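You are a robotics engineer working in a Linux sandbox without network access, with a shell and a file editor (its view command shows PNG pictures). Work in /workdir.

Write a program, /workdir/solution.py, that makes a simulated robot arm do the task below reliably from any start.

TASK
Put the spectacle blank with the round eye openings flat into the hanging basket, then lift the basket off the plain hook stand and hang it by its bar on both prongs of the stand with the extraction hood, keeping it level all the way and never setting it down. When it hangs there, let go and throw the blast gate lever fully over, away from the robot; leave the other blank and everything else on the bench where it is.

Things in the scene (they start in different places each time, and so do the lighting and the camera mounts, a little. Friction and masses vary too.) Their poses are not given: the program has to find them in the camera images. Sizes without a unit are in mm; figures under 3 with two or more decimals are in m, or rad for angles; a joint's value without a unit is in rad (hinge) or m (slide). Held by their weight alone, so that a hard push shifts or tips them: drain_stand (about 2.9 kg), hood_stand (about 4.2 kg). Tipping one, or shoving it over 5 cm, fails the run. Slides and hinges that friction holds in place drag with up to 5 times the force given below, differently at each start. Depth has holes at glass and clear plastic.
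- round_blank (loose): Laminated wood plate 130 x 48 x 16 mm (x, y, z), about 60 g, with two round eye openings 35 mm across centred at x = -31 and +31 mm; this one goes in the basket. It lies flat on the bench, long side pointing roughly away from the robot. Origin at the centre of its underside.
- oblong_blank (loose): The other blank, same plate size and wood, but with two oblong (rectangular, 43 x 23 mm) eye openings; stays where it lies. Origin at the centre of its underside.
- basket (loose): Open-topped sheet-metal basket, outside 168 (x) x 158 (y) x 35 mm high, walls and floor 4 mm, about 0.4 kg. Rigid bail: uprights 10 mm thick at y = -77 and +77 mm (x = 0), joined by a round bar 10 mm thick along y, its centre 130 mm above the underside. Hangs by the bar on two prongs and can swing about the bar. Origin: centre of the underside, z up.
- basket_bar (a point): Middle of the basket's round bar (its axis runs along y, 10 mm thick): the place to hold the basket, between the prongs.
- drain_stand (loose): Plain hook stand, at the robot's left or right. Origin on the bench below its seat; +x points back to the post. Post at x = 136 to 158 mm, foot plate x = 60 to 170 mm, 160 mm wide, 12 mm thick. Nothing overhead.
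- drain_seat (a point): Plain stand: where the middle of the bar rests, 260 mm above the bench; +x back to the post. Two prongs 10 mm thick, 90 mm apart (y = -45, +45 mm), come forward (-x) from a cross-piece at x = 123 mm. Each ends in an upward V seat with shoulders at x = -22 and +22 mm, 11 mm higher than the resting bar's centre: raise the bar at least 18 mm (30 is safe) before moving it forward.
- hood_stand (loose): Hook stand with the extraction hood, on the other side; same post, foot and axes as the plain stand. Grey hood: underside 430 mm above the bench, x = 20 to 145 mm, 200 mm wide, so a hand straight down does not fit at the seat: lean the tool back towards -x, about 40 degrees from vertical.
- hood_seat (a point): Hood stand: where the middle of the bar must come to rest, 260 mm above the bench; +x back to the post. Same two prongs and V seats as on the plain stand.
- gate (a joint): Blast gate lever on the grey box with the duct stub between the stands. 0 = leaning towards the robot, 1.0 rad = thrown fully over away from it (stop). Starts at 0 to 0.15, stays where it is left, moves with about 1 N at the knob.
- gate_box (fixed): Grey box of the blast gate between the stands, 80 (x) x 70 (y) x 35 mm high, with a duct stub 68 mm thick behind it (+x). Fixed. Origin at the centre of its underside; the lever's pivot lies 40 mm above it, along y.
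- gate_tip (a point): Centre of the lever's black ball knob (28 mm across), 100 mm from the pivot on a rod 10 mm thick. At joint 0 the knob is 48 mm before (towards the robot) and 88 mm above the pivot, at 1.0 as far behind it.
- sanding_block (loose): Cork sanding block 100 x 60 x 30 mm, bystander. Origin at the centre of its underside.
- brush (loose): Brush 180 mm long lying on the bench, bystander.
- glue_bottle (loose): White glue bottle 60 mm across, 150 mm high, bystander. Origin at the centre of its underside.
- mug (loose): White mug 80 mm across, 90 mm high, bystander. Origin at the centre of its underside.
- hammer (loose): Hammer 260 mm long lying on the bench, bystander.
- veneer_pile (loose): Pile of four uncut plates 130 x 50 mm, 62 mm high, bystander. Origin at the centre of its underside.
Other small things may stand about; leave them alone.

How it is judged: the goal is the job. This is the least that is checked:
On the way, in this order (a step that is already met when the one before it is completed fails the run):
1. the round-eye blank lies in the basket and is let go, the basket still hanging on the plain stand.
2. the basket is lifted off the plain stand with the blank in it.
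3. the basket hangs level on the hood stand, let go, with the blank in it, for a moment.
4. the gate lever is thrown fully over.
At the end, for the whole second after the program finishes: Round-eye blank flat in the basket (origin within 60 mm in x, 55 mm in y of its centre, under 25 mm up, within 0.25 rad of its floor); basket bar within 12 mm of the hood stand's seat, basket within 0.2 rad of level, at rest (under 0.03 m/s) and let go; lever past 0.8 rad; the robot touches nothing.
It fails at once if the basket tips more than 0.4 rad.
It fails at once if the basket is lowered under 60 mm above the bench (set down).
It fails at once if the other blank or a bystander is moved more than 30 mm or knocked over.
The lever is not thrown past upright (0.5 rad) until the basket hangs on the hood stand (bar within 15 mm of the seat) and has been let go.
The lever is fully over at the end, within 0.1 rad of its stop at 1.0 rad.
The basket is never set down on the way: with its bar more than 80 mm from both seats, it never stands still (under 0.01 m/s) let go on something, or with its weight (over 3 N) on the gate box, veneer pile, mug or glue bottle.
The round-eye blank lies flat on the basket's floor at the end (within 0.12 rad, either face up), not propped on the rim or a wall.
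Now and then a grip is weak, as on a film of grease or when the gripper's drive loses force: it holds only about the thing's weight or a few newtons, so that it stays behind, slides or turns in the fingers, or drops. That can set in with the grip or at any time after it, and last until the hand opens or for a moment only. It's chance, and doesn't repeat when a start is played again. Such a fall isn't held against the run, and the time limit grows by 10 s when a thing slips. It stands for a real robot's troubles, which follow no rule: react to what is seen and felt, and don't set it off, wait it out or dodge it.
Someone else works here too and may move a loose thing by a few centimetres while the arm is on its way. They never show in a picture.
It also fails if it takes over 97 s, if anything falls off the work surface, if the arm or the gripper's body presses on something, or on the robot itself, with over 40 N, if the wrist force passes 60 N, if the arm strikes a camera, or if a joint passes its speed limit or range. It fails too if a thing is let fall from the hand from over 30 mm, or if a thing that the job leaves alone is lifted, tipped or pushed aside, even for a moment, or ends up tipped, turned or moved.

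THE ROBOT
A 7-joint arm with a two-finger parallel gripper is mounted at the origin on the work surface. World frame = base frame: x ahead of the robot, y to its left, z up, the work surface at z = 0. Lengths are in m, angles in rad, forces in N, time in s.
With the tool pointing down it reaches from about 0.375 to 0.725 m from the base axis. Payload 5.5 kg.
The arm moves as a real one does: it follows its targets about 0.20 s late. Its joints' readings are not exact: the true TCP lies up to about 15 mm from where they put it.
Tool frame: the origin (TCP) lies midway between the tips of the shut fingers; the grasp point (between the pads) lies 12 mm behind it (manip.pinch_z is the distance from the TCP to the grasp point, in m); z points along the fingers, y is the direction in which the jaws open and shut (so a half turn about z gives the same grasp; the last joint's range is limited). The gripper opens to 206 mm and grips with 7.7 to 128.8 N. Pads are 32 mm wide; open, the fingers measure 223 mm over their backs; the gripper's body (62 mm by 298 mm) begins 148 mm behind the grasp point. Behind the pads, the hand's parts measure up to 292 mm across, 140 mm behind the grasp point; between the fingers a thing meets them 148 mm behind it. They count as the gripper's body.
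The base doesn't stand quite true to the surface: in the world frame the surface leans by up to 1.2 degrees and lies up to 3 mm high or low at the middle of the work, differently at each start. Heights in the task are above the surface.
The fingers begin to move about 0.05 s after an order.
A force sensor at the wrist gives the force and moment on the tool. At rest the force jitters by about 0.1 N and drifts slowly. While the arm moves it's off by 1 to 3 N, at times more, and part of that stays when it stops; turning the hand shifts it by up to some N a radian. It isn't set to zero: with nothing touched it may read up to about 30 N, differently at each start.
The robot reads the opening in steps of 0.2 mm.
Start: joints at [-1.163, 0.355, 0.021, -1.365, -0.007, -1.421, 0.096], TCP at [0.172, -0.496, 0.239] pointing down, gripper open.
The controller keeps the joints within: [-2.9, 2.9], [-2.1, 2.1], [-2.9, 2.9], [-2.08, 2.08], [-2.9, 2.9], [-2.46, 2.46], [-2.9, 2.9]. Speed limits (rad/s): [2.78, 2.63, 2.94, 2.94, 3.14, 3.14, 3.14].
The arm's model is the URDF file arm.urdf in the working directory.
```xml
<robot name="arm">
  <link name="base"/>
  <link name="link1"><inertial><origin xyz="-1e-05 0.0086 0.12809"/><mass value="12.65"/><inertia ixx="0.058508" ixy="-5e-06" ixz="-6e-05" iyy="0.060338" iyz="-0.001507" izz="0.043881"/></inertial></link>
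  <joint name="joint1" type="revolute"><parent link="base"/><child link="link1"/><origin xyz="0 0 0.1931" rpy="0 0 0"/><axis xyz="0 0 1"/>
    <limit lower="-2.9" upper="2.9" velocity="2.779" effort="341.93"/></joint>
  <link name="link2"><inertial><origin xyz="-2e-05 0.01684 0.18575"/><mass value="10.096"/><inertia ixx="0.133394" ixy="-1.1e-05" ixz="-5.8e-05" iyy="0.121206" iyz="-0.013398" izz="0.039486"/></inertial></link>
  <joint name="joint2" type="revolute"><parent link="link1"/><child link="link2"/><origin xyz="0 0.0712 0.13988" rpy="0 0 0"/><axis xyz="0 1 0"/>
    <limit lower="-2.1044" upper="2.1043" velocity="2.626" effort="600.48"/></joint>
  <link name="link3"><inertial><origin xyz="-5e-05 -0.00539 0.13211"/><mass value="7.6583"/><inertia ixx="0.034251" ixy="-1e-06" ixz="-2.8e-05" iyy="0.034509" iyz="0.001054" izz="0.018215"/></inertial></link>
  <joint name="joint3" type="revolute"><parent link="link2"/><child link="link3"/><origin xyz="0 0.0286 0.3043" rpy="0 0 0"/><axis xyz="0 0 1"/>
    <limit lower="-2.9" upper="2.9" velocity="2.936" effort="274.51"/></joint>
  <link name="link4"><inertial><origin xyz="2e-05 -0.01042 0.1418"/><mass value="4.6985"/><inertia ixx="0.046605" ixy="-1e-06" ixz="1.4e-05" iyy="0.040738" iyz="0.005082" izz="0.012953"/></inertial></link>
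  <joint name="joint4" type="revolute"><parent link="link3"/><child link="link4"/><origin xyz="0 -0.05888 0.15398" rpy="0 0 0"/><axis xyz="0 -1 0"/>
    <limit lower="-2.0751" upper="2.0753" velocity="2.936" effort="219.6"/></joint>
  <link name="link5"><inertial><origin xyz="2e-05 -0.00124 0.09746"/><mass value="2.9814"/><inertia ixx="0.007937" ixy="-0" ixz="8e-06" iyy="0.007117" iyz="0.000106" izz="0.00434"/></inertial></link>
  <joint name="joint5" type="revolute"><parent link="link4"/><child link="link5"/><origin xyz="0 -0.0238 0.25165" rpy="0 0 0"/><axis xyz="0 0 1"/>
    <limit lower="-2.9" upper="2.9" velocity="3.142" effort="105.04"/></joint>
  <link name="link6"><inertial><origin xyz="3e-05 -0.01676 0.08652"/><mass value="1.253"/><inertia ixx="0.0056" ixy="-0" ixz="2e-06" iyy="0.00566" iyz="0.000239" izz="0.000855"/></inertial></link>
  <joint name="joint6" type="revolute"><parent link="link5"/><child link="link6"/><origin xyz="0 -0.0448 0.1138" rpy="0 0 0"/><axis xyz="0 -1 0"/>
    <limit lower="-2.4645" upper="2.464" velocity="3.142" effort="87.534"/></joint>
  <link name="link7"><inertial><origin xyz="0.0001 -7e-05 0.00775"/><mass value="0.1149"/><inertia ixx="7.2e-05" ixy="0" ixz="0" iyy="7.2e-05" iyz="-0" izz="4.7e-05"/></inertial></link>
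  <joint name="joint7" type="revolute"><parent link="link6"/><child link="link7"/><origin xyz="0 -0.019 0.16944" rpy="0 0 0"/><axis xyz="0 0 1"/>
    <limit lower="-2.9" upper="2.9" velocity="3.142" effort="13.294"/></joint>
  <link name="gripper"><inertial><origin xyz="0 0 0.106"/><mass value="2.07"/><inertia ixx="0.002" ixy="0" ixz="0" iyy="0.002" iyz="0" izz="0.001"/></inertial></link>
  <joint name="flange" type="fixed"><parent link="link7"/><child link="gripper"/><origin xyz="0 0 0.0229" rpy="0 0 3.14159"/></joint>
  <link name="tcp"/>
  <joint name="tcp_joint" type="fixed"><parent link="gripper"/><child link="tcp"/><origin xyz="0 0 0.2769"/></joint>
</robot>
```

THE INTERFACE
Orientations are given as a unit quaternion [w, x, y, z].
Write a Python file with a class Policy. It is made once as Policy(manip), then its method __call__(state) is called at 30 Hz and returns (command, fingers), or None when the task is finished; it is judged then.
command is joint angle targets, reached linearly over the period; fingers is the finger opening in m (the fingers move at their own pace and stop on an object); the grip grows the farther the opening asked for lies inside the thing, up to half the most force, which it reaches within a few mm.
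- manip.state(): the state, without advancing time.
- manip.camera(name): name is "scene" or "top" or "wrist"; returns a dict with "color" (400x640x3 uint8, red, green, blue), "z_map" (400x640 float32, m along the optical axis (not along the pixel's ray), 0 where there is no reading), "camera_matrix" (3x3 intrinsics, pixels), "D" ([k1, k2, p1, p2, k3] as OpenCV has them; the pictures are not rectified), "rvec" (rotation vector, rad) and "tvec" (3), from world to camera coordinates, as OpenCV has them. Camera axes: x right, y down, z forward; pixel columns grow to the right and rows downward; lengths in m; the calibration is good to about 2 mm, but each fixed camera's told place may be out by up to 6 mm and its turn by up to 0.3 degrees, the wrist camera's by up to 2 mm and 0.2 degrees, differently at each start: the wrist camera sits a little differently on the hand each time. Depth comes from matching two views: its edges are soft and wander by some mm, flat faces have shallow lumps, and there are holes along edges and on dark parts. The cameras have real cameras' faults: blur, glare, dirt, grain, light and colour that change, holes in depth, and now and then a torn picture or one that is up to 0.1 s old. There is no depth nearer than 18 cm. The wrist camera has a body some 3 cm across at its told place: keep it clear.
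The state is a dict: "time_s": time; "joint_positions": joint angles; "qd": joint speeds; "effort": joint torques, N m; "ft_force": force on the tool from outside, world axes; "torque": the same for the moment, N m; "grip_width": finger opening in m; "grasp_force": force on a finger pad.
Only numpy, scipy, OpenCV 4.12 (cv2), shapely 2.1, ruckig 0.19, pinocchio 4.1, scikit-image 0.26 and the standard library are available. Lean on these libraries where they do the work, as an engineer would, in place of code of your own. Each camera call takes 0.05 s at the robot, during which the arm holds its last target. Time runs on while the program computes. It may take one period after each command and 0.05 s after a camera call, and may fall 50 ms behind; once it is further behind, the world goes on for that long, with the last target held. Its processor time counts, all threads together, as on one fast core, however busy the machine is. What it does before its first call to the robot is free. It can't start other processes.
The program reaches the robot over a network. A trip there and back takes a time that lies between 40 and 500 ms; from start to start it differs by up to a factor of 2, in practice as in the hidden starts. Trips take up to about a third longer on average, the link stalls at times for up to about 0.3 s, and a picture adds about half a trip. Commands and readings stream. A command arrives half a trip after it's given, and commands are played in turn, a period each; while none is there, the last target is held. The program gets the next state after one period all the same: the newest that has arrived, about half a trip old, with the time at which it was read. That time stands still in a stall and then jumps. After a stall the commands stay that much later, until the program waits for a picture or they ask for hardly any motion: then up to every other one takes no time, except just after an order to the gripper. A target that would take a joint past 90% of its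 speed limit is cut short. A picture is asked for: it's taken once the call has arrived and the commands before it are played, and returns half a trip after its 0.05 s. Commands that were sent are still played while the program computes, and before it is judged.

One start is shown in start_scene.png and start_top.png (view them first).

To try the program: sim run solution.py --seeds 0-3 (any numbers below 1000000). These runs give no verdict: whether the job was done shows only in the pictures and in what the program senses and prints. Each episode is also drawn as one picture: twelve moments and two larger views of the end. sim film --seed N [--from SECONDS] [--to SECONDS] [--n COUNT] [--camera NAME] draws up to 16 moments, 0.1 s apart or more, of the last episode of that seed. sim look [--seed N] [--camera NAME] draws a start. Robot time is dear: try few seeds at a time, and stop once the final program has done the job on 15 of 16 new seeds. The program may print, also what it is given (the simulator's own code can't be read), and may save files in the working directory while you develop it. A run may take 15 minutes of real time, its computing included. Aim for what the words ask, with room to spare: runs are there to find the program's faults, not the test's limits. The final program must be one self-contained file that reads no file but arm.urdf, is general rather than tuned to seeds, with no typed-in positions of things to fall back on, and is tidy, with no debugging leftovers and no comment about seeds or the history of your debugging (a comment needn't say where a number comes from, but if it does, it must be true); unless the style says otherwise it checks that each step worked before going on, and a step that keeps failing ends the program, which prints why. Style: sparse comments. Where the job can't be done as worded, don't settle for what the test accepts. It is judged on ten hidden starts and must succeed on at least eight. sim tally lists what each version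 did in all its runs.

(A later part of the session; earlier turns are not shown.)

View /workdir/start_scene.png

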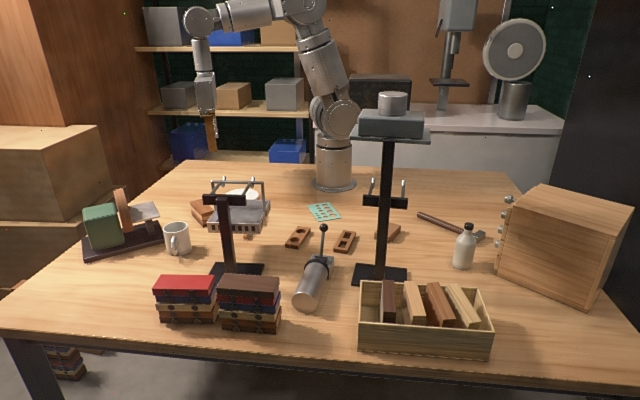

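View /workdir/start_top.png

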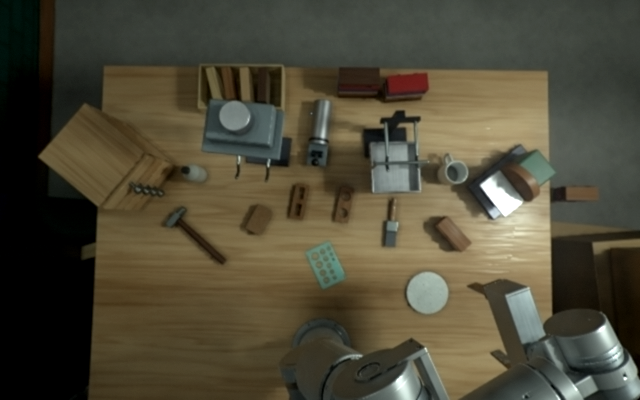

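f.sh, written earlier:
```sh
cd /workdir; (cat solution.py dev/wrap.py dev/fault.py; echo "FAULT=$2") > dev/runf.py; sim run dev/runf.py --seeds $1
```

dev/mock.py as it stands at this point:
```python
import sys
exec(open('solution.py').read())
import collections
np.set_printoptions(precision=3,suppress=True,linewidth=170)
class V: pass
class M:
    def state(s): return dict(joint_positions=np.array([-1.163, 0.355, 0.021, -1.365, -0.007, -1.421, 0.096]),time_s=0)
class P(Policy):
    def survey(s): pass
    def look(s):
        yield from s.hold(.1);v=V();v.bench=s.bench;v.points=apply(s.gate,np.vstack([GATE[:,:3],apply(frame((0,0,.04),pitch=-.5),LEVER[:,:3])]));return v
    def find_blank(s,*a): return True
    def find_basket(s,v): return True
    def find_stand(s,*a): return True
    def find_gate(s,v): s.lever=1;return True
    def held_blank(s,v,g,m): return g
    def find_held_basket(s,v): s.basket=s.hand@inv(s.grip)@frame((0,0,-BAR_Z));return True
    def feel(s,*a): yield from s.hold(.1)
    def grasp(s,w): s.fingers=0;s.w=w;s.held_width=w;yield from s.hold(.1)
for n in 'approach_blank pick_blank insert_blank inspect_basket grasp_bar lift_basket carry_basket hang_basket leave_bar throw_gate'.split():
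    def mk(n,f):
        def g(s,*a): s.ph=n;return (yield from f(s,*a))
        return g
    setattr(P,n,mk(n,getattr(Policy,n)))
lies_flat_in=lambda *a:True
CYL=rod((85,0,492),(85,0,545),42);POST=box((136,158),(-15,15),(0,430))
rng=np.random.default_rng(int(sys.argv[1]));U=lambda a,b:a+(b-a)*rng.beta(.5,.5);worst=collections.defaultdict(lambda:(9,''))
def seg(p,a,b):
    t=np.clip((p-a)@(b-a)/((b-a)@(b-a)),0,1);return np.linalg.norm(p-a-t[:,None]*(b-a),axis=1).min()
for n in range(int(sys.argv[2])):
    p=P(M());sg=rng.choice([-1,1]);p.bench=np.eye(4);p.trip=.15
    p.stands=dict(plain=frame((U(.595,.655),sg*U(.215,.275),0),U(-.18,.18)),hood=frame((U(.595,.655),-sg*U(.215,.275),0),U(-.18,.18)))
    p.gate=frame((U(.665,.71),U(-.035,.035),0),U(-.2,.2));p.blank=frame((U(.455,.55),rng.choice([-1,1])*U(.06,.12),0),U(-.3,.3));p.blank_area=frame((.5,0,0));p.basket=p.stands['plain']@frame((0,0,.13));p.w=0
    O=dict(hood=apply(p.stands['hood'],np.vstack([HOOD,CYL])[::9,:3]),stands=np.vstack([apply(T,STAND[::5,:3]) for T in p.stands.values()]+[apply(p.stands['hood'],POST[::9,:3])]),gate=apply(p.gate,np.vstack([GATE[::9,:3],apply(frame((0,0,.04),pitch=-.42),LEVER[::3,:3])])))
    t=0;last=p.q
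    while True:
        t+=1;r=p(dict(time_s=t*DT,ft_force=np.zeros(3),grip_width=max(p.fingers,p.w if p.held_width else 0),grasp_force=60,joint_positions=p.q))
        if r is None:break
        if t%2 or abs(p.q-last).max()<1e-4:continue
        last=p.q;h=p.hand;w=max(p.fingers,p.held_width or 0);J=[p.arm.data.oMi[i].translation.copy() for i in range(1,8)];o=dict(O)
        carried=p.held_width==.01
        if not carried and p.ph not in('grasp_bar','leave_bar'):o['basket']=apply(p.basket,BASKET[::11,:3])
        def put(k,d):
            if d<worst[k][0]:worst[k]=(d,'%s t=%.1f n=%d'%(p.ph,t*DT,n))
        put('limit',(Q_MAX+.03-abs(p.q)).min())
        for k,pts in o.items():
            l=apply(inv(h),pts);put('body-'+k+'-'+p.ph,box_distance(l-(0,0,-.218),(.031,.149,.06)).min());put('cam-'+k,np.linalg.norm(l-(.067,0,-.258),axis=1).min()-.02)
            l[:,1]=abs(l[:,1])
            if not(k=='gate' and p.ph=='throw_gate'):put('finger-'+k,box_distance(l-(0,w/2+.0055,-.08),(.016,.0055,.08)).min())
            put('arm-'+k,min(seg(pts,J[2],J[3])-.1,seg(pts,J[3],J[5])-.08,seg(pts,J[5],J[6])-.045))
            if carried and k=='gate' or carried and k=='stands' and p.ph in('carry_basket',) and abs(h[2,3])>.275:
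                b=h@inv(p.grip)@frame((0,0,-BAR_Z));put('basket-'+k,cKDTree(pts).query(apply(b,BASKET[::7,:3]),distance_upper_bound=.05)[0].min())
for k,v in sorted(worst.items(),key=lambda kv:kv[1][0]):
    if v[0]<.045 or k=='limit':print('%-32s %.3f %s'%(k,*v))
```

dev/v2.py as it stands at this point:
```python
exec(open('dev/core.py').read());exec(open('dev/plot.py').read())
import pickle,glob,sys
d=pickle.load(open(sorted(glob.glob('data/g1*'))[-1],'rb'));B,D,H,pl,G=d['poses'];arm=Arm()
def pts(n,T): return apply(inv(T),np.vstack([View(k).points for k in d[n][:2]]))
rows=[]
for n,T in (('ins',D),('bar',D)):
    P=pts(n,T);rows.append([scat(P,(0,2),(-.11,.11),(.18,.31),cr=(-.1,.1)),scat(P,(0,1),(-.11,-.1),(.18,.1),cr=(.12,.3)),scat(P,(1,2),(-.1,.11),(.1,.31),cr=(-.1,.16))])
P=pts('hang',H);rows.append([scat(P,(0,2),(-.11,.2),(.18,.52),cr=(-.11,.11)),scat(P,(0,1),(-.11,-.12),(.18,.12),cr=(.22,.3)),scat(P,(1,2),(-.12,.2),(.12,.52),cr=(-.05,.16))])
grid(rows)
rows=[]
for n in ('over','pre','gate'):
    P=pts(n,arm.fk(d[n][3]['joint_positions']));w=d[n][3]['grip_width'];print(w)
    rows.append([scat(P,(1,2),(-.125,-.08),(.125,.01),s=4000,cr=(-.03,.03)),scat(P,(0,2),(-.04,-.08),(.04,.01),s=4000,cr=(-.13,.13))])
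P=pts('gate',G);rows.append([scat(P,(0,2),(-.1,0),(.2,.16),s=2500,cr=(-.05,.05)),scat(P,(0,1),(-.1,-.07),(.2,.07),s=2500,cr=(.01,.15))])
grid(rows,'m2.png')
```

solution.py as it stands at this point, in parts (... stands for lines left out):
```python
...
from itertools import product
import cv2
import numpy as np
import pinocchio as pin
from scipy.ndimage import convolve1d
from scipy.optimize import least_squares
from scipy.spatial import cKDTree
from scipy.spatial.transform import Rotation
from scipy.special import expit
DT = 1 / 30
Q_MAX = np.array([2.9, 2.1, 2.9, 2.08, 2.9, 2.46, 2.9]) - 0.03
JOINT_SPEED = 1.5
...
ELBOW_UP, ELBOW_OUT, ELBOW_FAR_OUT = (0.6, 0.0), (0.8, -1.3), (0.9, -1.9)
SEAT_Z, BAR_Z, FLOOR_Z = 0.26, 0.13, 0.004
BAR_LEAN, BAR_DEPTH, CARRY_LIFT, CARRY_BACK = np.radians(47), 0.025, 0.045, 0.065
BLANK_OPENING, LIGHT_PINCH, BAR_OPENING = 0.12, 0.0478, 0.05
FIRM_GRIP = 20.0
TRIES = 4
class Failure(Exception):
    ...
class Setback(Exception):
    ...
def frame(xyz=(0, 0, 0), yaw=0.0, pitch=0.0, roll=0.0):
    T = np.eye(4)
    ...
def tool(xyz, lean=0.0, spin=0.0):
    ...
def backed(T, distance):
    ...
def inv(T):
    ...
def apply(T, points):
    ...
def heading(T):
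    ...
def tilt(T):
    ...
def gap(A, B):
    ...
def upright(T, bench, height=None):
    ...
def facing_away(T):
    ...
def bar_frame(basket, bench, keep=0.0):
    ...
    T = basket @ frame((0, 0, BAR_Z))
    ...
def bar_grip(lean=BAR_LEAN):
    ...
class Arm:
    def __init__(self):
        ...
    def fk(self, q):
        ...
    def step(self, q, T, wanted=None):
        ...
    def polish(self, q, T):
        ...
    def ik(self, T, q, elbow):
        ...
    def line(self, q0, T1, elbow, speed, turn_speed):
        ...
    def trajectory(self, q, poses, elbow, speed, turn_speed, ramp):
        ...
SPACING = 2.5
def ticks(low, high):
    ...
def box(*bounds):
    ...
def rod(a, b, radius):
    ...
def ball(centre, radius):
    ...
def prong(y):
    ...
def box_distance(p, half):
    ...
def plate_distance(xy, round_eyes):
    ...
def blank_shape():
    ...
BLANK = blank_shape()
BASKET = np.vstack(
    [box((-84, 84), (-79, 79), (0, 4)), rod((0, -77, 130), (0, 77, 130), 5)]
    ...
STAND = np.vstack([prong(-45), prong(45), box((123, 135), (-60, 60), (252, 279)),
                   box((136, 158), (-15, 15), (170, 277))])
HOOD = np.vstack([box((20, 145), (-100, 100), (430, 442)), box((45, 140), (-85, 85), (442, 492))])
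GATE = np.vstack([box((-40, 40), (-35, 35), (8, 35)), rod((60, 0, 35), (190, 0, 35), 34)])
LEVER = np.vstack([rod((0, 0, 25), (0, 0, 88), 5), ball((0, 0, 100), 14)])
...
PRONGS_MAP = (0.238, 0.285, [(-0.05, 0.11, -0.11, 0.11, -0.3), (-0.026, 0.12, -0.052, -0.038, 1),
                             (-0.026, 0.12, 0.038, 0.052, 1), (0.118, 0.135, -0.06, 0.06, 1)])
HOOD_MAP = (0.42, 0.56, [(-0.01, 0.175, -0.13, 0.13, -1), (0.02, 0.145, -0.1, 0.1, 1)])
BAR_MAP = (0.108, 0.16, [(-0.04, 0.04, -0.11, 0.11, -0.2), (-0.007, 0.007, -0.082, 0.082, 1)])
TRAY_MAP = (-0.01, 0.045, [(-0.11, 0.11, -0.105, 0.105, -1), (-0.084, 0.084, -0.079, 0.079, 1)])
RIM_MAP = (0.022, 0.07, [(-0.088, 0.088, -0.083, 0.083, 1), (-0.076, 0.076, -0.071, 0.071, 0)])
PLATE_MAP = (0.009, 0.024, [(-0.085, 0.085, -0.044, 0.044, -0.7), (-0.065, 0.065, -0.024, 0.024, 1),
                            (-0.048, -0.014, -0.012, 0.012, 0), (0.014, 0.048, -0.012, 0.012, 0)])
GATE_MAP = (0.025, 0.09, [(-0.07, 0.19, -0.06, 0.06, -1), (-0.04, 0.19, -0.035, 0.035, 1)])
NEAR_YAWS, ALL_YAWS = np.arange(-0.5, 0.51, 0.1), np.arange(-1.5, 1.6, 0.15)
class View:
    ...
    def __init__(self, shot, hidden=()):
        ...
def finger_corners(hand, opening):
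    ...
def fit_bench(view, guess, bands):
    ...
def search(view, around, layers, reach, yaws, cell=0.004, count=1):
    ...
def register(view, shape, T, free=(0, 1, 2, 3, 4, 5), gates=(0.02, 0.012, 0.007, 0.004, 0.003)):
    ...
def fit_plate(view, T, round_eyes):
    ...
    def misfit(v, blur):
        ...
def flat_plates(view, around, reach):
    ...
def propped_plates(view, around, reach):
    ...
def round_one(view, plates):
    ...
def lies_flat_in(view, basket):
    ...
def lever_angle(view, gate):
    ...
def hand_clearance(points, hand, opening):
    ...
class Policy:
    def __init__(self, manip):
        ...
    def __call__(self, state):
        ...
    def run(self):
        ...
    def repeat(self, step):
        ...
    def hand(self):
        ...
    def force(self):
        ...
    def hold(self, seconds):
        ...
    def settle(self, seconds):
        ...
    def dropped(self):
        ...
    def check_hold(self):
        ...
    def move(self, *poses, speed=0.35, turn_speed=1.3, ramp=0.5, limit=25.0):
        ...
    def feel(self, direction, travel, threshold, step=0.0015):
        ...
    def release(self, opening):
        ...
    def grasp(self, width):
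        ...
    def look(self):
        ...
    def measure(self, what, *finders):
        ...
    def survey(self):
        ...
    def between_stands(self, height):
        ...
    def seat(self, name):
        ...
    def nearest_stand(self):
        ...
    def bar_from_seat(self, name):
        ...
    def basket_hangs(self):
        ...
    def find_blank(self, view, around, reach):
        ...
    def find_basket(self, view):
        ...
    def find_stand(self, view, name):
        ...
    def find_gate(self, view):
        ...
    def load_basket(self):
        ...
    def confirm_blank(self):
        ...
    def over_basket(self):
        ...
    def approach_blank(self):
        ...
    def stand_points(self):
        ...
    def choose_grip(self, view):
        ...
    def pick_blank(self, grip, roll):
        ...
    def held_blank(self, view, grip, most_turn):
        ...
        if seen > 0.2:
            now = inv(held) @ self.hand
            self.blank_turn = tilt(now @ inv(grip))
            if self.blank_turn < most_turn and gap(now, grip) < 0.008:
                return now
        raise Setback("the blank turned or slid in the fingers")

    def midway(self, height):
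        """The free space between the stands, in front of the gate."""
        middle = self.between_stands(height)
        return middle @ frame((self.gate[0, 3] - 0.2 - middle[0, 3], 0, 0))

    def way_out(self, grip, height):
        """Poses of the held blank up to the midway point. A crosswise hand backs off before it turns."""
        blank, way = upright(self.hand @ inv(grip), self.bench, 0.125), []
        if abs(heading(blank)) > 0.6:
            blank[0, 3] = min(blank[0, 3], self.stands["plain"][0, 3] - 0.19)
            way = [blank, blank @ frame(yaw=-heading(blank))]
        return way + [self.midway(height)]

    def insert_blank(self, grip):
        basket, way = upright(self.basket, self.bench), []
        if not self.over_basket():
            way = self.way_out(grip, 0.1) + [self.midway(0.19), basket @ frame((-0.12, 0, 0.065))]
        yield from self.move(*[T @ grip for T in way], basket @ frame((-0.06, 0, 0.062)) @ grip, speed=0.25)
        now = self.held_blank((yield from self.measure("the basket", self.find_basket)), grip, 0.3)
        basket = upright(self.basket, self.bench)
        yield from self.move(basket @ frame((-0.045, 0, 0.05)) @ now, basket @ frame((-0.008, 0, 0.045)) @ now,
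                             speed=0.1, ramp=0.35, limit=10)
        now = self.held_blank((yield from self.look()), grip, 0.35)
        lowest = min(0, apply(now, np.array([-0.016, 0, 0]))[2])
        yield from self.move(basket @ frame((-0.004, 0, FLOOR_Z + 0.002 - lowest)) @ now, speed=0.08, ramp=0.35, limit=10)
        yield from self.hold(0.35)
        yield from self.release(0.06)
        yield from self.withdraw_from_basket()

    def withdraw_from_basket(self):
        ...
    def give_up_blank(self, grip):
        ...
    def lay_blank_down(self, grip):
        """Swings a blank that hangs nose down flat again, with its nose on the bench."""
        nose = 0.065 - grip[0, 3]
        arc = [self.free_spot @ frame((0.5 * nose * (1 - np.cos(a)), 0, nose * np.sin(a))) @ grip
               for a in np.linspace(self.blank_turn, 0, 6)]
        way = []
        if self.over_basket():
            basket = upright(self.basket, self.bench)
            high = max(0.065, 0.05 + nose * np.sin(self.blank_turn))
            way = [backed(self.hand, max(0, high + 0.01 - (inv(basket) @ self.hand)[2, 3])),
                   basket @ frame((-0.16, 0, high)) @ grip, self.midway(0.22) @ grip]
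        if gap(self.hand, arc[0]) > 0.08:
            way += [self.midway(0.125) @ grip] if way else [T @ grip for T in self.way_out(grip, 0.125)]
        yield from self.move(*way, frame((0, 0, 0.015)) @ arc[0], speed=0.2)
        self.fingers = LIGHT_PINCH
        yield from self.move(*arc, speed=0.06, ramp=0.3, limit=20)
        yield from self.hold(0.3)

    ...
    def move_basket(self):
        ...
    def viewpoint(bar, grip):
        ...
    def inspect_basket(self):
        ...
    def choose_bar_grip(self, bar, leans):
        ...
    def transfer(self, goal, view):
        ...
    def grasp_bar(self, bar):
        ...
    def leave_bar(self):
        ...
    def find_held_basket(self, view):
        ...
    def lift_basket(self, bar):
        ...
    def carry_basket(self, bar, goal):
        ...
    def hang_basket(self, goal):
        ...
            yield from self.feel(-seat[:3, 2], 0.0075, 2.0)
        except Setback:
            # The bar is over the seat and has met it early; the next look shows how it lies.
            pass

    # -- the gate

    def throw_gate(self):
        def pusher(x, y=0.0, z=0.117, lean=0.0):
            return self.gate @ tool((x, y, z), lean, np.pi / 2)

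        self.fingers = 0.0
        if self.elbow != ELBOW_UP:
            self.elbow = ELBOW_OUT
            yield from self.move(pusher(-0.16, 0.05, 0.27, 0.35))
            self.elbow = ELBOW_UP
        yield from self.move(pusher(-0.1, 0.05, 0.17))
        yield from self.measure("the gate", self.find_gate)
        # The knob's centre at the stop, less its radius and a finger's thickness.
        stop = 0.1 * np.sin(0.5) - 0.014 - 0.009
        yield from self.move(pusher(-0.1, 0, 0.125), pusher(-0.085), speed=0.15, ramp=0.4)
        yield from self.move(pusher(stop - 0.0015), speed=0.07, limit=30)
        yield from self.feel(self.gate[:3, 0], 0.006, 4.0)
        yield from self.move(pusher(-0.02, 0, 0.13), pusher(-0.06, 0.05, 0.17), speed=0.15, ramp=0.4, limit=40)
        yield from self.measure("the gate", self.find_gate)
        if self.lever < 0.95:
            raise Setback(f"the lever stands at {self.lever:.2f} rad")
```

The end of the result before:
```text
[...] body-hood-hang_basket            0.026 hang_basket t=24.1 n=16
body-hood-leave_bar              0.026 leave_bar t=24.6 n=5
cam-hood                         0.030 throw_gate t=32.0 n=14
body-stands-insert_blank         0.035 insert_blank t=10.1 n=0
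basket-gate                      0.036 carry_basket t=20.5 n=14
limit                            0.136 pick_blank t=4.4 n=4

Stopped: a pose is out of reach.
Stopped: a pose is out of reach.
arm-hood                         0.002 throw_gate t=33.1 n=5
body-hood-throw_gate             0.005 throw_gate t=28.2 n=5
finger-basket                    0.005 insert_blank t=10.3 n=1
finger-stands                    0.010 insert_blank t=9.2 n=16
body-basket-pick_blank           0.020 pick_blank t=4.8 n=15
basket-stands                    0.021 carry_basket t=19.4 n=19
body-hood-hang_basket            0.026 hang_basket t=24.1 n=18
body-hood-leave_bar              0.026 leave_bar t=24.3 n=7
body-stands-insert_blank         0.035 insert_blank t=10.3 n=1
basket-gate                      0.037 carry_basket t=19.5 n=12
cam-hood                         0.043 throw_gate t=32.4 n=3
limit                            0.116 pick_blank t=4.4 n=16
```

```bash
cd /workdir; python - <<'E'
s=open('/workdir/solution.py').read()
i=s.index("    def throw_gate")
s=s[:i]+'''    def throw_gate(self):
        def pusher(x, y=0.0, z=0.117):
            return self.gate @ tool((x, y, z), 0, np.pi / 2)

        self.fingers = 0.0
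        if self.elbow != ELBOW_UP:
            # Down to below the hood's level well clear of it, and only then forward.
            hood, lane = self.stands["hood"], self.between_stands(0)
            lane[:2, 3] = hood[0, 3] - 0.11, lane[1, 3] - 0.03 * np.sign(hood[1, 3])
            self.elbow = ELBOW_OUT
            yield from self.move(lane @ tool((0, 0, 0.28), 0.45, np.pi / 2))
            self.elbow = ELBOW_UP
            yield from self.move(lane @ tool((0, 0, 0.13), 0, np.pi / 2))
        viewpoint = pusher(-0.11, 0.03, 0.125)
        yield from self.move(viewpoint, speed=0.2, ramp=0.4)
        yield from self.measure("the gate", self.find_gate)
        # The knob's centre at the stop, less its radius and a finger's thickness.
        stop = 0.1 * np.sin(0.5) - 0.014 - 0.009
        yield from self.move(pusher(-0.1), pusher(-0.085), speed=0.15, ramp=0.4)
        yield from self.move(pusher(stop - 0.0015), speed=0.07, limit=30)
        yield from self.feel(self.gate[:3, 0], 0.006, 4.0)
        yield from self.move(pusher(-0.03), pusher(-0.09, 0.03, 0.125), speed=0.15, ramp=0.4, limit=40)
        yield from self.measure("the gate", self.find_gate)
        if self.lever < 0.95:
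            raise Setback(f"the lever stands at {self.lever:.2f} rad")
'''
s=s.replace('''        viewpoint = pusher(-0.11, 0.03, 0.125)
        yield from self.move(viewpoint, speed''','''        yield from self.move(pusher(-0.11, 0.03, 0.125), speed''')
open('/workdir/solution.py','w').write(s)
s=open('dev/mock.py').read()
s=s.replace("        if r is None:break\n","        if r is None:\n            if p.ph!='throw_gate' or not hasattr(p,'lever'):print('FAIL',n,p.ph,p.hand[:3,3],p.q,[(T[:2,3],heading(T)) for T in (*p.stands.values(),p.gate,p.blank)])\n            break\n")
open('dev/mock.py','w').write(s)
E
export OMP_NUM_THREADS=1 OPENBLAS_NUM_THREADS=1; for i in 1 2 3 4; do python dev/mock.py $i 40 > /tmp/m$i.txt & done; wait; for i in 1 2 3 4; do grep -v done /tmp/m$i.txt; echo; done
```

```text
finger-basket                    0.004 insert_blank t=10.6 n=32
finger-stands                    0.010 insert_blank t=9.0 n=18
arm-hood                         0.016 throw_gate t=34.3 n=23
body-basket-pick_blank           0.017 pick_blank t=4.5 n=32
basket-stands                    0.020 carry_basket t=19.3 n=15
body-hood-hang_basket            0.026 hang_basket t=24.3 n=17
body-hood-leave_bar              0.026 leave_bar t=23.9 n=31
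basket-gate                      0.035 carry_basket t=20.2 n=2
body-stands-insert_blank         0.035 insert_blank t=10.1 n=19
body-hood-throw_gate             0.036 throw_gate t=34.3 n=6
cam-hood                         0.037 throw_gate t=31.9 n=32
body-basket-throw_gate           0.042 throw_gate t=34.3 n=6
limit                            0.068 insert_blank t=6.3 n=32

finger-basket                    0.004 insert_blank t=10.8 n=35
finger-stands                    0.010 insert_blank t=9.0 n=16
body-basket-pick_blank           0.020 pick_blank t=4.5 n=32
basket-stands                    0.021 carry_basket t=20.4 n=8
body-hood-hang_basket            0.026 hang_basket t=23.8 n=23
body-hood-leave_bar              0.026 leave_bar t=24.6 n=5
body-stands-insert_blank         0.035 insert_blank t=10.3 n=32
basket-gate                      0.036 carry_basket t=20.5 n=14
cam-hood                         0.039 throw_gate t=33.1 n=5
body-hood-throw_gate             0.040 throw_gate t=34.1 n=2
arm-hood                         0.040 throw_gate t=33.1 n=5
limit                            0.043 insert_blank t=6.3 n=35

Stopped: a pose is out of reach.
FAIL 15 insert_blank [ 0.488 -0.118  0.041] [ 0.283  0.916 -1.186 -1.929  1.5   -1.098 -1.782] [(array([ 0.598, -0.221]), np.float64(-0.06016423598090104)), (array([0.655, 0.223]), np.float64(0.09464681920139689)), (array([0.665, 0.035]), np.float64(0.14457848930202669)), (array([ 0.547, -0.107]), np.float64(0.18269370002806803))]
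Stopped: a pose is out of reach.
FAIL 17 insert_blank [0.505 0.069 0.041] [ 1.125  0.94  -1.17  -1.943  1.27  -0.634 -0.482] [(array([0.619, 0.264]), np.float64(0.11850496676152968)), (array([ 0.6  , -0.271]), np.float64(-0.15499045067394313)), (array([0.665, 0.02 ]), np.float64(0.19934825214899468)), (array([0.549, 0.06 ]), np.float64(-0.2134283001600808))]
finger-basket                    0.004 insert_blank t=10.3 n=25
finger-stands                    0.010 insert_blank t=9.5 n=32
arm-hood                         0.012 throw_gate t=34.5 n=5
body-basket-pick_blank           0.020 pick_blank t=4.8 n=15
basket-stands                    0.020 carry_basket t=19.1 n=24
body-hood-hang_basket            0.026 hang_basket t=24.1 n=18
body-hood-leave_bar              0.026 leave_bar t=24.3 n=7
body-hood-throw_gate             0.028 throw_gate t=34.1 n=24
basket-gate                      0.034 carry_basket t=20.4 n=37
limit                            0.035 insert_blank t=6.4 n=25
body-stands-insert_blank         0.035 insert_blank t=10.3 n=1
cam-hood                         0.036 throw_gate t=32.7 n=37

Stopped: a pose is out of reach.
FAIL 0 insert_blank [0.475 0.115 0.041] [ 1.315  0.95  -1.167 -1.963  1.16  -0.595 -0.194] [(array([0.596, 0.226]), np.float64(-0.16612316635282906)), (array([ 0.628, -0.273]), np.float64(-0.026170856187371583)), (array([ 0.668, -0.   ]), np.float64(-0.1379218595646036)), (array([0.533, 0.1  ]), np.float64(-0.24636845581557462))]
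Stopped: a pose is out of reach.
FAIL 19 insert_blank [ 0.49  -0.106  0.046] [ 0.439  0.891 -1.213 -2.     1.547 -0.968 -1.895] [(array([ 0.596, -0.262]), np.float64(0.10528978002501044)), (array([0.655, 0.273]), np.float64(0.15696032510483493)), (array([ 0.673, -0.001]), np.float64(-0.042144025622176236)), (array([ 0.549, -0.095]), np.float64(0.29306922892134407))]
finger-basket                    0.005 insert_blank t=10.5 n=39
finger-stands                    0.010 insert_blank t=9.3 n=7
basket-stands                    0.019 carry_basket t=19.4 n=5
arm-hood                         0.021 throw_gate t=34.1 n=14
body-basket-pick_blank           0.024 pick_blank t=4.9 n=19
body-hood-hang_basket            0.026 hang_basket t=24.9 n=23
body-hood-leave_bar              0.026 leave_bar t=24.2 n=31
body-stands-pick_blank           0.033 pick_blank t=5.3 n=29
body-stands-approach_blank       0.033 approach_blank t=3.3 n=29
body-stands-insert_blank         0.033 insert_blank t=5.8 n=29
body-hood-throw_gate             0.034 throw_gate t=34.5 n=14
cam-hood                         0.035 throw_gate t=30.7 n=28
basket-gate                      0.036 carry_basket t=20.6 n=28
limit                            0.080 pick_blank t=4.1 n=19
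```

```bash
cd /workdir; cat > dev/v3.py <<'E'
exec(open('solution.py').read());exec(open('dev/plot.py').read())
import pickle,glob
d=pickle.load(open(sorted(glob.glob('data/g1*'))[-1],'rb'));B,D,H,pl,G=d['poses'];arm=Arm()
h=arm.fk(d['gate'][4]);print(h[:3,3],H[:3,3]);P=View(d['gate'][2]).points;Q=P-h[:3,3]
T=apply(inv(H),View(d['top']).points)
grid([[scat(Q,(1,2),(-.15,0),(.35,.65),s=1400,cr=(-.3,.25)),scat(Q,(0,2),(-.3,0),(.25,.65),s=1400,cr=(-.1,.18)),scat(T,(1,2),(-.12,.4),(.12,.6),s=1400,cr=(0,.16))]])
E
python dev/v3.py
```

View /workdir/m.png

```text
[ 0.56104958 -0.04278136  0.17543273] [0.64000551 0.26498511 0.00845131]
```

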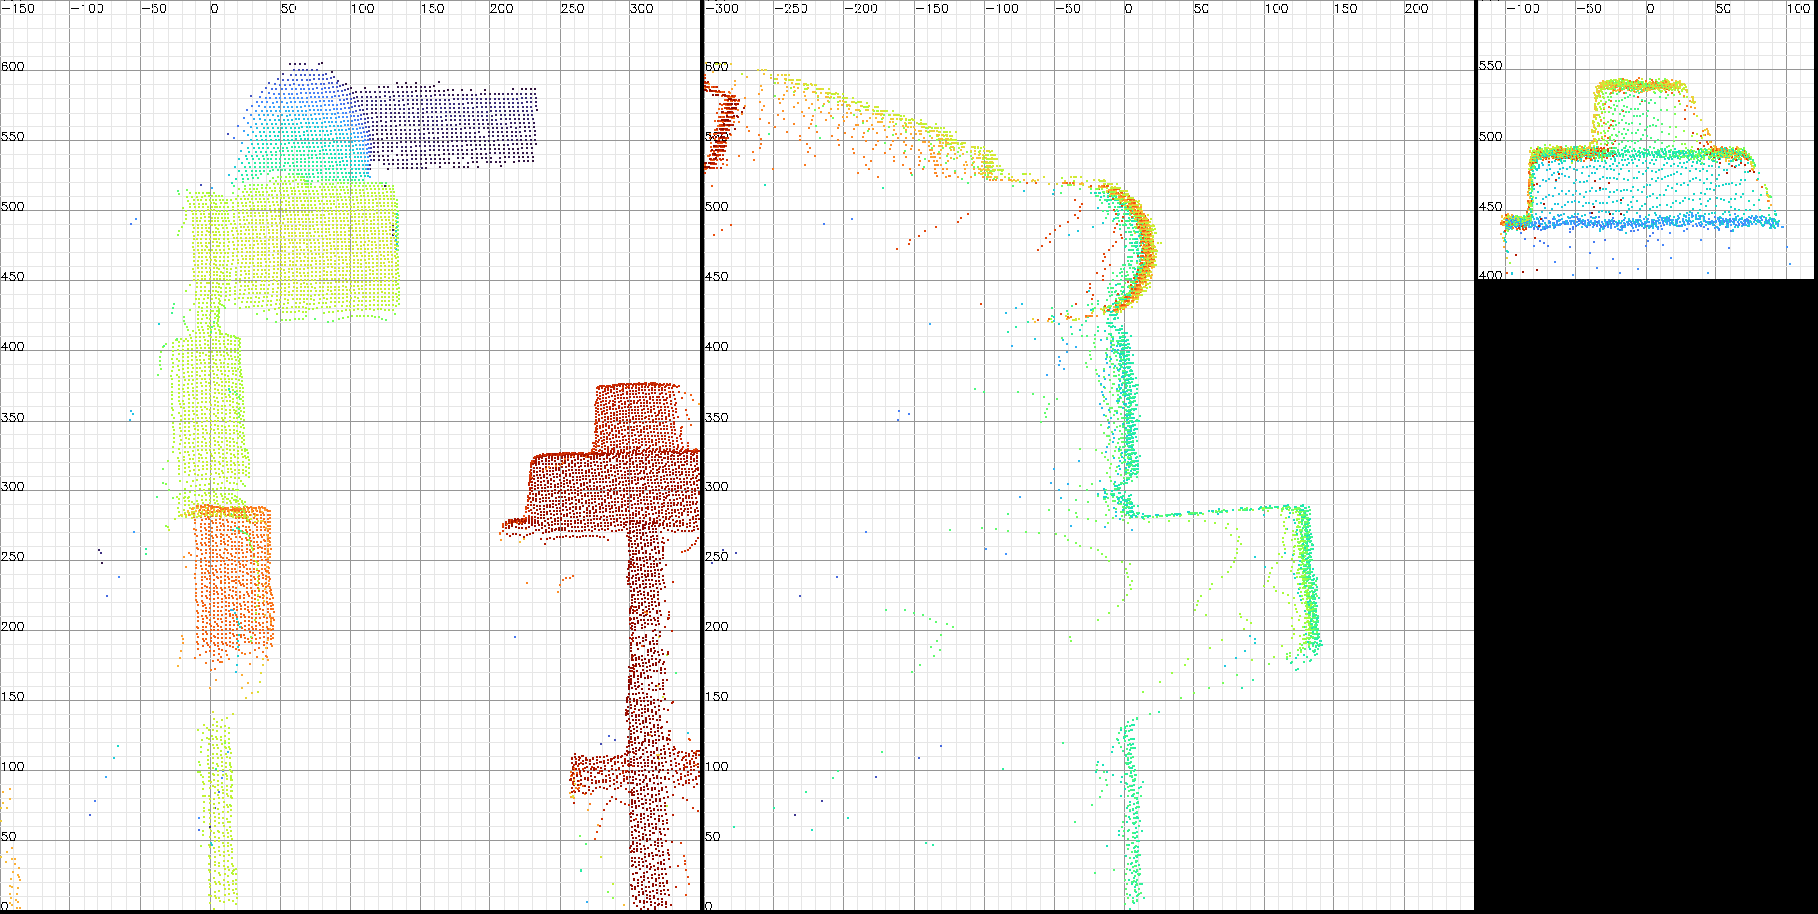

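```bash
cd /workdir; python - <<'E'
s=open('/workdir/solution.py').read()
def rep(a,b):
    global s
    assert s.count(a)==1,(a,s.count(a));s=s.replace(a,b)
def between(a,b,new):
    global s
    i=s.index(a);j=s.index(b,i) if b else len(s);s=s[:i]+new+s[j:]
rep('''        def pusher(x, y=0.0, z=0.117):
            return self.gate @ tool((x, y, z), 0, np.pi / 2)
''','''        hood = self.stands["hood"]
        side = np.sign(hood[1, 3])

        def pusher(x, y=0.0, z=0.117):
            """A finger's back faces the knob; the roll keeps the wrist away from the hood."""
            return self.gate @ frame((x, y, z), roll=0.1 * side) @ tool((0, 0, 0), spin=np.pi / 2)
''')
rep('''            hood, lane = self.stands["hood"], self.between_stands(0)
            lane[:2, 3] = hood[0, 3] - 0.11, lane[1, 3] - 0.03 * np.sign(hood[1, 3])
''','''            lane = self.between_stands(0)
            lane[:2, 3] = hood[0, 3] - 0.11, lane[1, 3] - 0.03 * side
''')
between("    def midway","    def insert_blank",'''    def midway(self, height):
        """Hand pose in the free space between the stands, in front of the gate."""
        middle = self.between_stands(height)
        return middle @ tool((self.gate[0, 3] - 0.21 - middle[0, 3], 0, 0), np.radians(15))

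    def way_out(self, height):
        """From the bench to the midway point. A crosswise hand backs off before it turns."""
        spot, way = upright(self.hand, self.bench, 0.135), []
        if abs(heading(spot)) > 0.6:
            spot[0, 3] = min(spot[0, 3], self.stands["plain"][0, 3] - 0.2)
            way = [spot @ frame(yaw=yaw) @ tool((0, 0, 0), np.radians(10)) for yaw in (0, -heading(spot))]
        return way + [self.midway(height)]

''')
rep('''            way = self.way_out(grip, 0.1) + [self.midway(0.19), basket @ frame((-0.12, 0, 0.065))]
        yield from self.move(*[T @ grip for T in way], basket''','''            way = self.way_out(0.11) + [self.midway(0.205), basket @ frame((-0.12, 0, 0.065)) @ grip]
        yield from self.move(*way, basket''')
rep("self.midway(0.22) @ grip]","self.midway(0.23)]")
rep("way += [self.midway(0.125) @ grip] if way else [T @ grip for T in self.way_out(grip, 0.125)]","way += [self.midway(0.135)] if way else self.way_out(0.135)")
open('/workdir/solution.py','w').write(s)
s=open('dev/mock.py').read()
s=s.replace("min(seg(pts,J[2],J[3])-.1,seg(pts,J[3],J[5])-.08,seg(pts,J[5],J[6])-.045)","min(seg(pts,J[2],J[3])-.1,seg(pts,J[3]-.03*Y[3],J[3]+.11*Y[3])-.085,seg(pts,J[4]-.25*Z,J[4]+.11*Z)-.06,seg(pts,J[5],J[5]+.1*Y[5])-.055,seg(pts,J[5],J[6])-.035)")
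s=s.replace(";o=dict(O)",";o=dict(O);Y=[p.arm.data.oMi[i].rotation[:,1].copy() for i in range(1,8)];Z=p.arm.data.oMi[5].rotation[:,2].copy()").replace("(85,0,545),42","(85,0,541),36")
s=s.replace("            if carried and k","            if p.held_width==.048 and k!='hood':put('blank-'+k+('hi' if h[2,3]>.175 or h[2,3]<.13 else 'lo'),box_distance(apply(p.g@inv(h),pts)-(0,0,.008),(.065,.024,.008)).min())\n            if carried and k")
s=s.replace("def held_blank(s,v,g,m): return g","def held_blank(s,v,g,m): return g\n    def choose_grip(s,v): r=Policy.choose_grip(s,v);s.g=r[0];return r")
open('dev/mock.py','w').write(s)
E
export OMP_NUM_THREADS=1 OPENBLAS_NUM_THREADS=1; for i in 1 2 3 4; do python dev/mock.py $i 45 > /tmp/m$i.txt & done; wait; for i in 1 2 3 4; do grep -v done /tmp/m$i.txt; echo; done
```

```text
blank-basketlo                   0.002 insert_blank t=10.0 n=2
finger-basket                    0.004 insert_blank t=10.1 n=32
blank-baskethi                   0.008 insert_blank t=9.9 n=6
finger-stands                    0.010 insert_blank t=9.0 n=18
body-basket-pick_blank           0.017 pick_blank t=4.5 n=32
basket-stands                    0.021 carry_basket t=19.5 n=16
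body-hood-hang_basket            0.026 hang_basket t=24.3 n=8
body-hood-leave_bar              0.026 leave_bar t=23.9 n=31
blank-gatehi                     0.033 pick_blank t=5.0 n=7
body-stands-throw_gate           0.034 throw_gate t=33.8 n=28
basket-gate                      0.035 carry_basket t=20.2 n=2
body-stands-insert_blank         0.035 insert_blank t=10.0 n=2
blank-standshi                   0.040 insert_blank t=8.0 n=3
cam-hood                         0.043 throw_gate t=31.9 n=32
limit                            0.103 approach_blank t=3.3 n=32

blank-basketlo                   0.002 insert_blank t=10.1 n=12
finger-basket                    0.004 insert_blank t=10.8 n=35
blank-baskethi                   0.008 insert_blank t=9.7 n=35
finger-stands                    0.010 insert_blank t=9.0 n=24
body-basket-pick_blank           0.019 pick_blank t=4.5 n=44
basket-stands                    0.021 carry_basket t=19.3 n=32
blank-gatehi                     0.024 pick_blank t=5.0 n=3
body-hood-hang_basket            0.026 hang_basket t=24.3 n=6
body-hood-leave_bar              0.026 leave_bar t=24.3 n=35
basket-gate                      0.035 carry_basket t=20.5 n=14
body-stands-insert_blank         0.035 insert_blank t=10.4 n=6
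blank-standshi                   0.040 insert_blank t=7.9 n=12
body-stands-throw_gate           0.044 throw_gate t=33.9 n=35
limit                            0.103 approach_blank t=3.3 n=35

blank-basketlo                   0.002 insert_blank t=10.6 n=15
finger-basket                    0.004 insert_blank t=10.6 n=15
blank-gatehi                     0.006 pick_blank t=5.0 n=17
blank-baskethi                   0.008 insert_blank t=9.7 n=25
finger-stands                    0.010 insert_blank t=9.5 n=32
body-basket-pick_blank           0.020 pick_blank t=4.8 n=15
basket-stands                    0.021 carry_basket t=19.2 n=24
body-hood-hang_basket            0.026 hang_basket t=23.9 n=11
body-hood-leave_bar              0.026 leave_bar t=24.1 n=8
body-stands-throw_gate           0.033 throw_gate t=34.1 n=16
basket-gate                      0.034 carry_basket t=20.4 n=37
arm-hood                         0.035 throw_gate t=33.7 n=40
body-stands-insert_blank         0.035 insert_blank t=10.3 n=42
blank-standshi                   0.040 insert_blank t=8.1 n=3
cam-hood                         0.043 throw_gate t=30.8 n=37
body-hood-throw_gate             0.044 throw_gate t=34.2 n=24
limit                            0.100 approach_blank t=3.3 n=25

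blank-basketlo                   0.002 insert_blank t=10.4 n=1
finger-basket                    0.004 insert_blank t=11.3 n=0
blank-baskethi                   0.008 insert_blank t=11.6 n=19
finger-stands                    0.010 insert_blank t=9.3 n=40
blank-gatehi                     0.012 pick_blank t=5.0 n=25
basket-stands                    0.019 carry_basket t=19.4 n=5
body-basket-pick_blank           0.024 pick_blank t=4.9 n=19
body-hood-hang_basket            0.026 hang_basket t=24.7 n=2
body-hood-leave_bar              0.026 leave_bar t=24.4 n=43
body-stands-throw_gate           0.032 throw_gate t=33.9 n=30
body-stands-pick_blank           0.033 pick_blank t=5.3 n=29
body-stands-approach_blank       0.033 approach_blank t=3.3 n=29
body-stands-insert_blank         0.033 insert_blank t=5.8 n=29
basket-gate                      0.036 carry_basket t=20.6 n=28
arm-hood                         0.039 throw_gate t=33.1 n=14
cam-hood                         0.039 throw_gate t=30.7 n=28
blank-standshi                   0.040 insert_blank t=8.0 n=4
limit                            0.080 pick_blank t=4.1 n=19
```

```bash
cd /workdir; cat > dev/fault3.py <<'E'
_W=Policy
class Policy(_W):
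    done=False
    def insert_blank(s,grip):
        if not s.done:
            s.done=True;yield from s.move(s.midway(.13));f=[]
            for c in np.arange(.048,.0486,.00003):
                s.fingers=c;yield from s.hold(.3);f.append(round(s.state['grasp_force'],1))
                if f[-1]<FAULT:break
            yield from s.hold(.3);s.fingers=0;print(f,s.state['time_s']);yield from s.hold(.3)
        yield from _W.insert_blank(s,grip)
    def lay_blank_down(s,g):
        print('turn',s.blank_turn);yield from _W.lay_blank_down(s,g)
E
bash dev/f.sh 13 "('insert_blank',2.0,.06,.4)"; (cat solution.py dev/wrap.py dev/fault3.py; echo "FAULT=1.5") > dev/runf.py; sim run dev/runf.py --seeds 16
```

```text
seed 13: ran (49.93 s, 2.35 s of it while the program computed)
  peaks (forces smoothed over 0.04 s; joint_speed as a share of its limit): {'wrist_N': 5.98, 'joint_speed': 0.54}; upsets: ['round_blank was moved 32 mm at 2.1 s']
  printed:
    fault over 10.8 0.059983 0.0
    13.2 s, over the basket: the load slipped out of the fingers.
    15.5 s, load_basket: cannot see the blank lying flat in the basket.
    25.9 s, load_basket: no firm grip.
    37.2 s, load_basket: no firm grip.
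    48.5 s, load_basket: no firm grip.
    Stopped: load_basket failed 4 times.
    approach_blank@0.0 pick_blank@4.8 insert_blank@8.5 give_up_blank@11.8 approach_blank@15.5 pick_blank@20.1 give_up_blank@24.7 approach_blank@25.9 pick_blank@31.5 give_up_blank@36.0 approach_blank@37.2 pick_blank@42.9 give_up_blank@47.3
    lever None bar [-88.7564 473.1886   4.7477]
    data/r_2358ec.pkl
seed 13 drawn, picture: /workdir/pics/film_31_13.png
1 run
seed 16: ran (58.05 s, 1.82 s of it while the program computed)
  peaks (forces smoothed over 0.04 s; joint_speed as a share of its limit): {'wrist_N': 13.01, 'joint_speed': 0.54}; upsets: ['round_blank was moved 20 mm at 2.2 s']
  printed:
    [0.3] 9.9417
    11.8 s, load_basket: the load slipped out of the fingers.
    Job done.
    approach_blank@0.0 pick_blank@4.8 insert_blank@10.2 give_up_blank@10.4 approach_blank@11.8 pick_blank@15.2 insert_blank@18.8 inspect_basket@27.3 grasp_bar@29.9 lift_basket@32.8 carry_basket@34.2 hang_basket@38.5 inspect_basket@44.6 throw_gate@46.0
    lever 0.9899999999999994 bar [-0.3172 -1.0742  0.5571]
    data/r_5ca3bd.pkl
seed 16 drawn, picture: /workdir/pics/film_32_16.png
1 run
```

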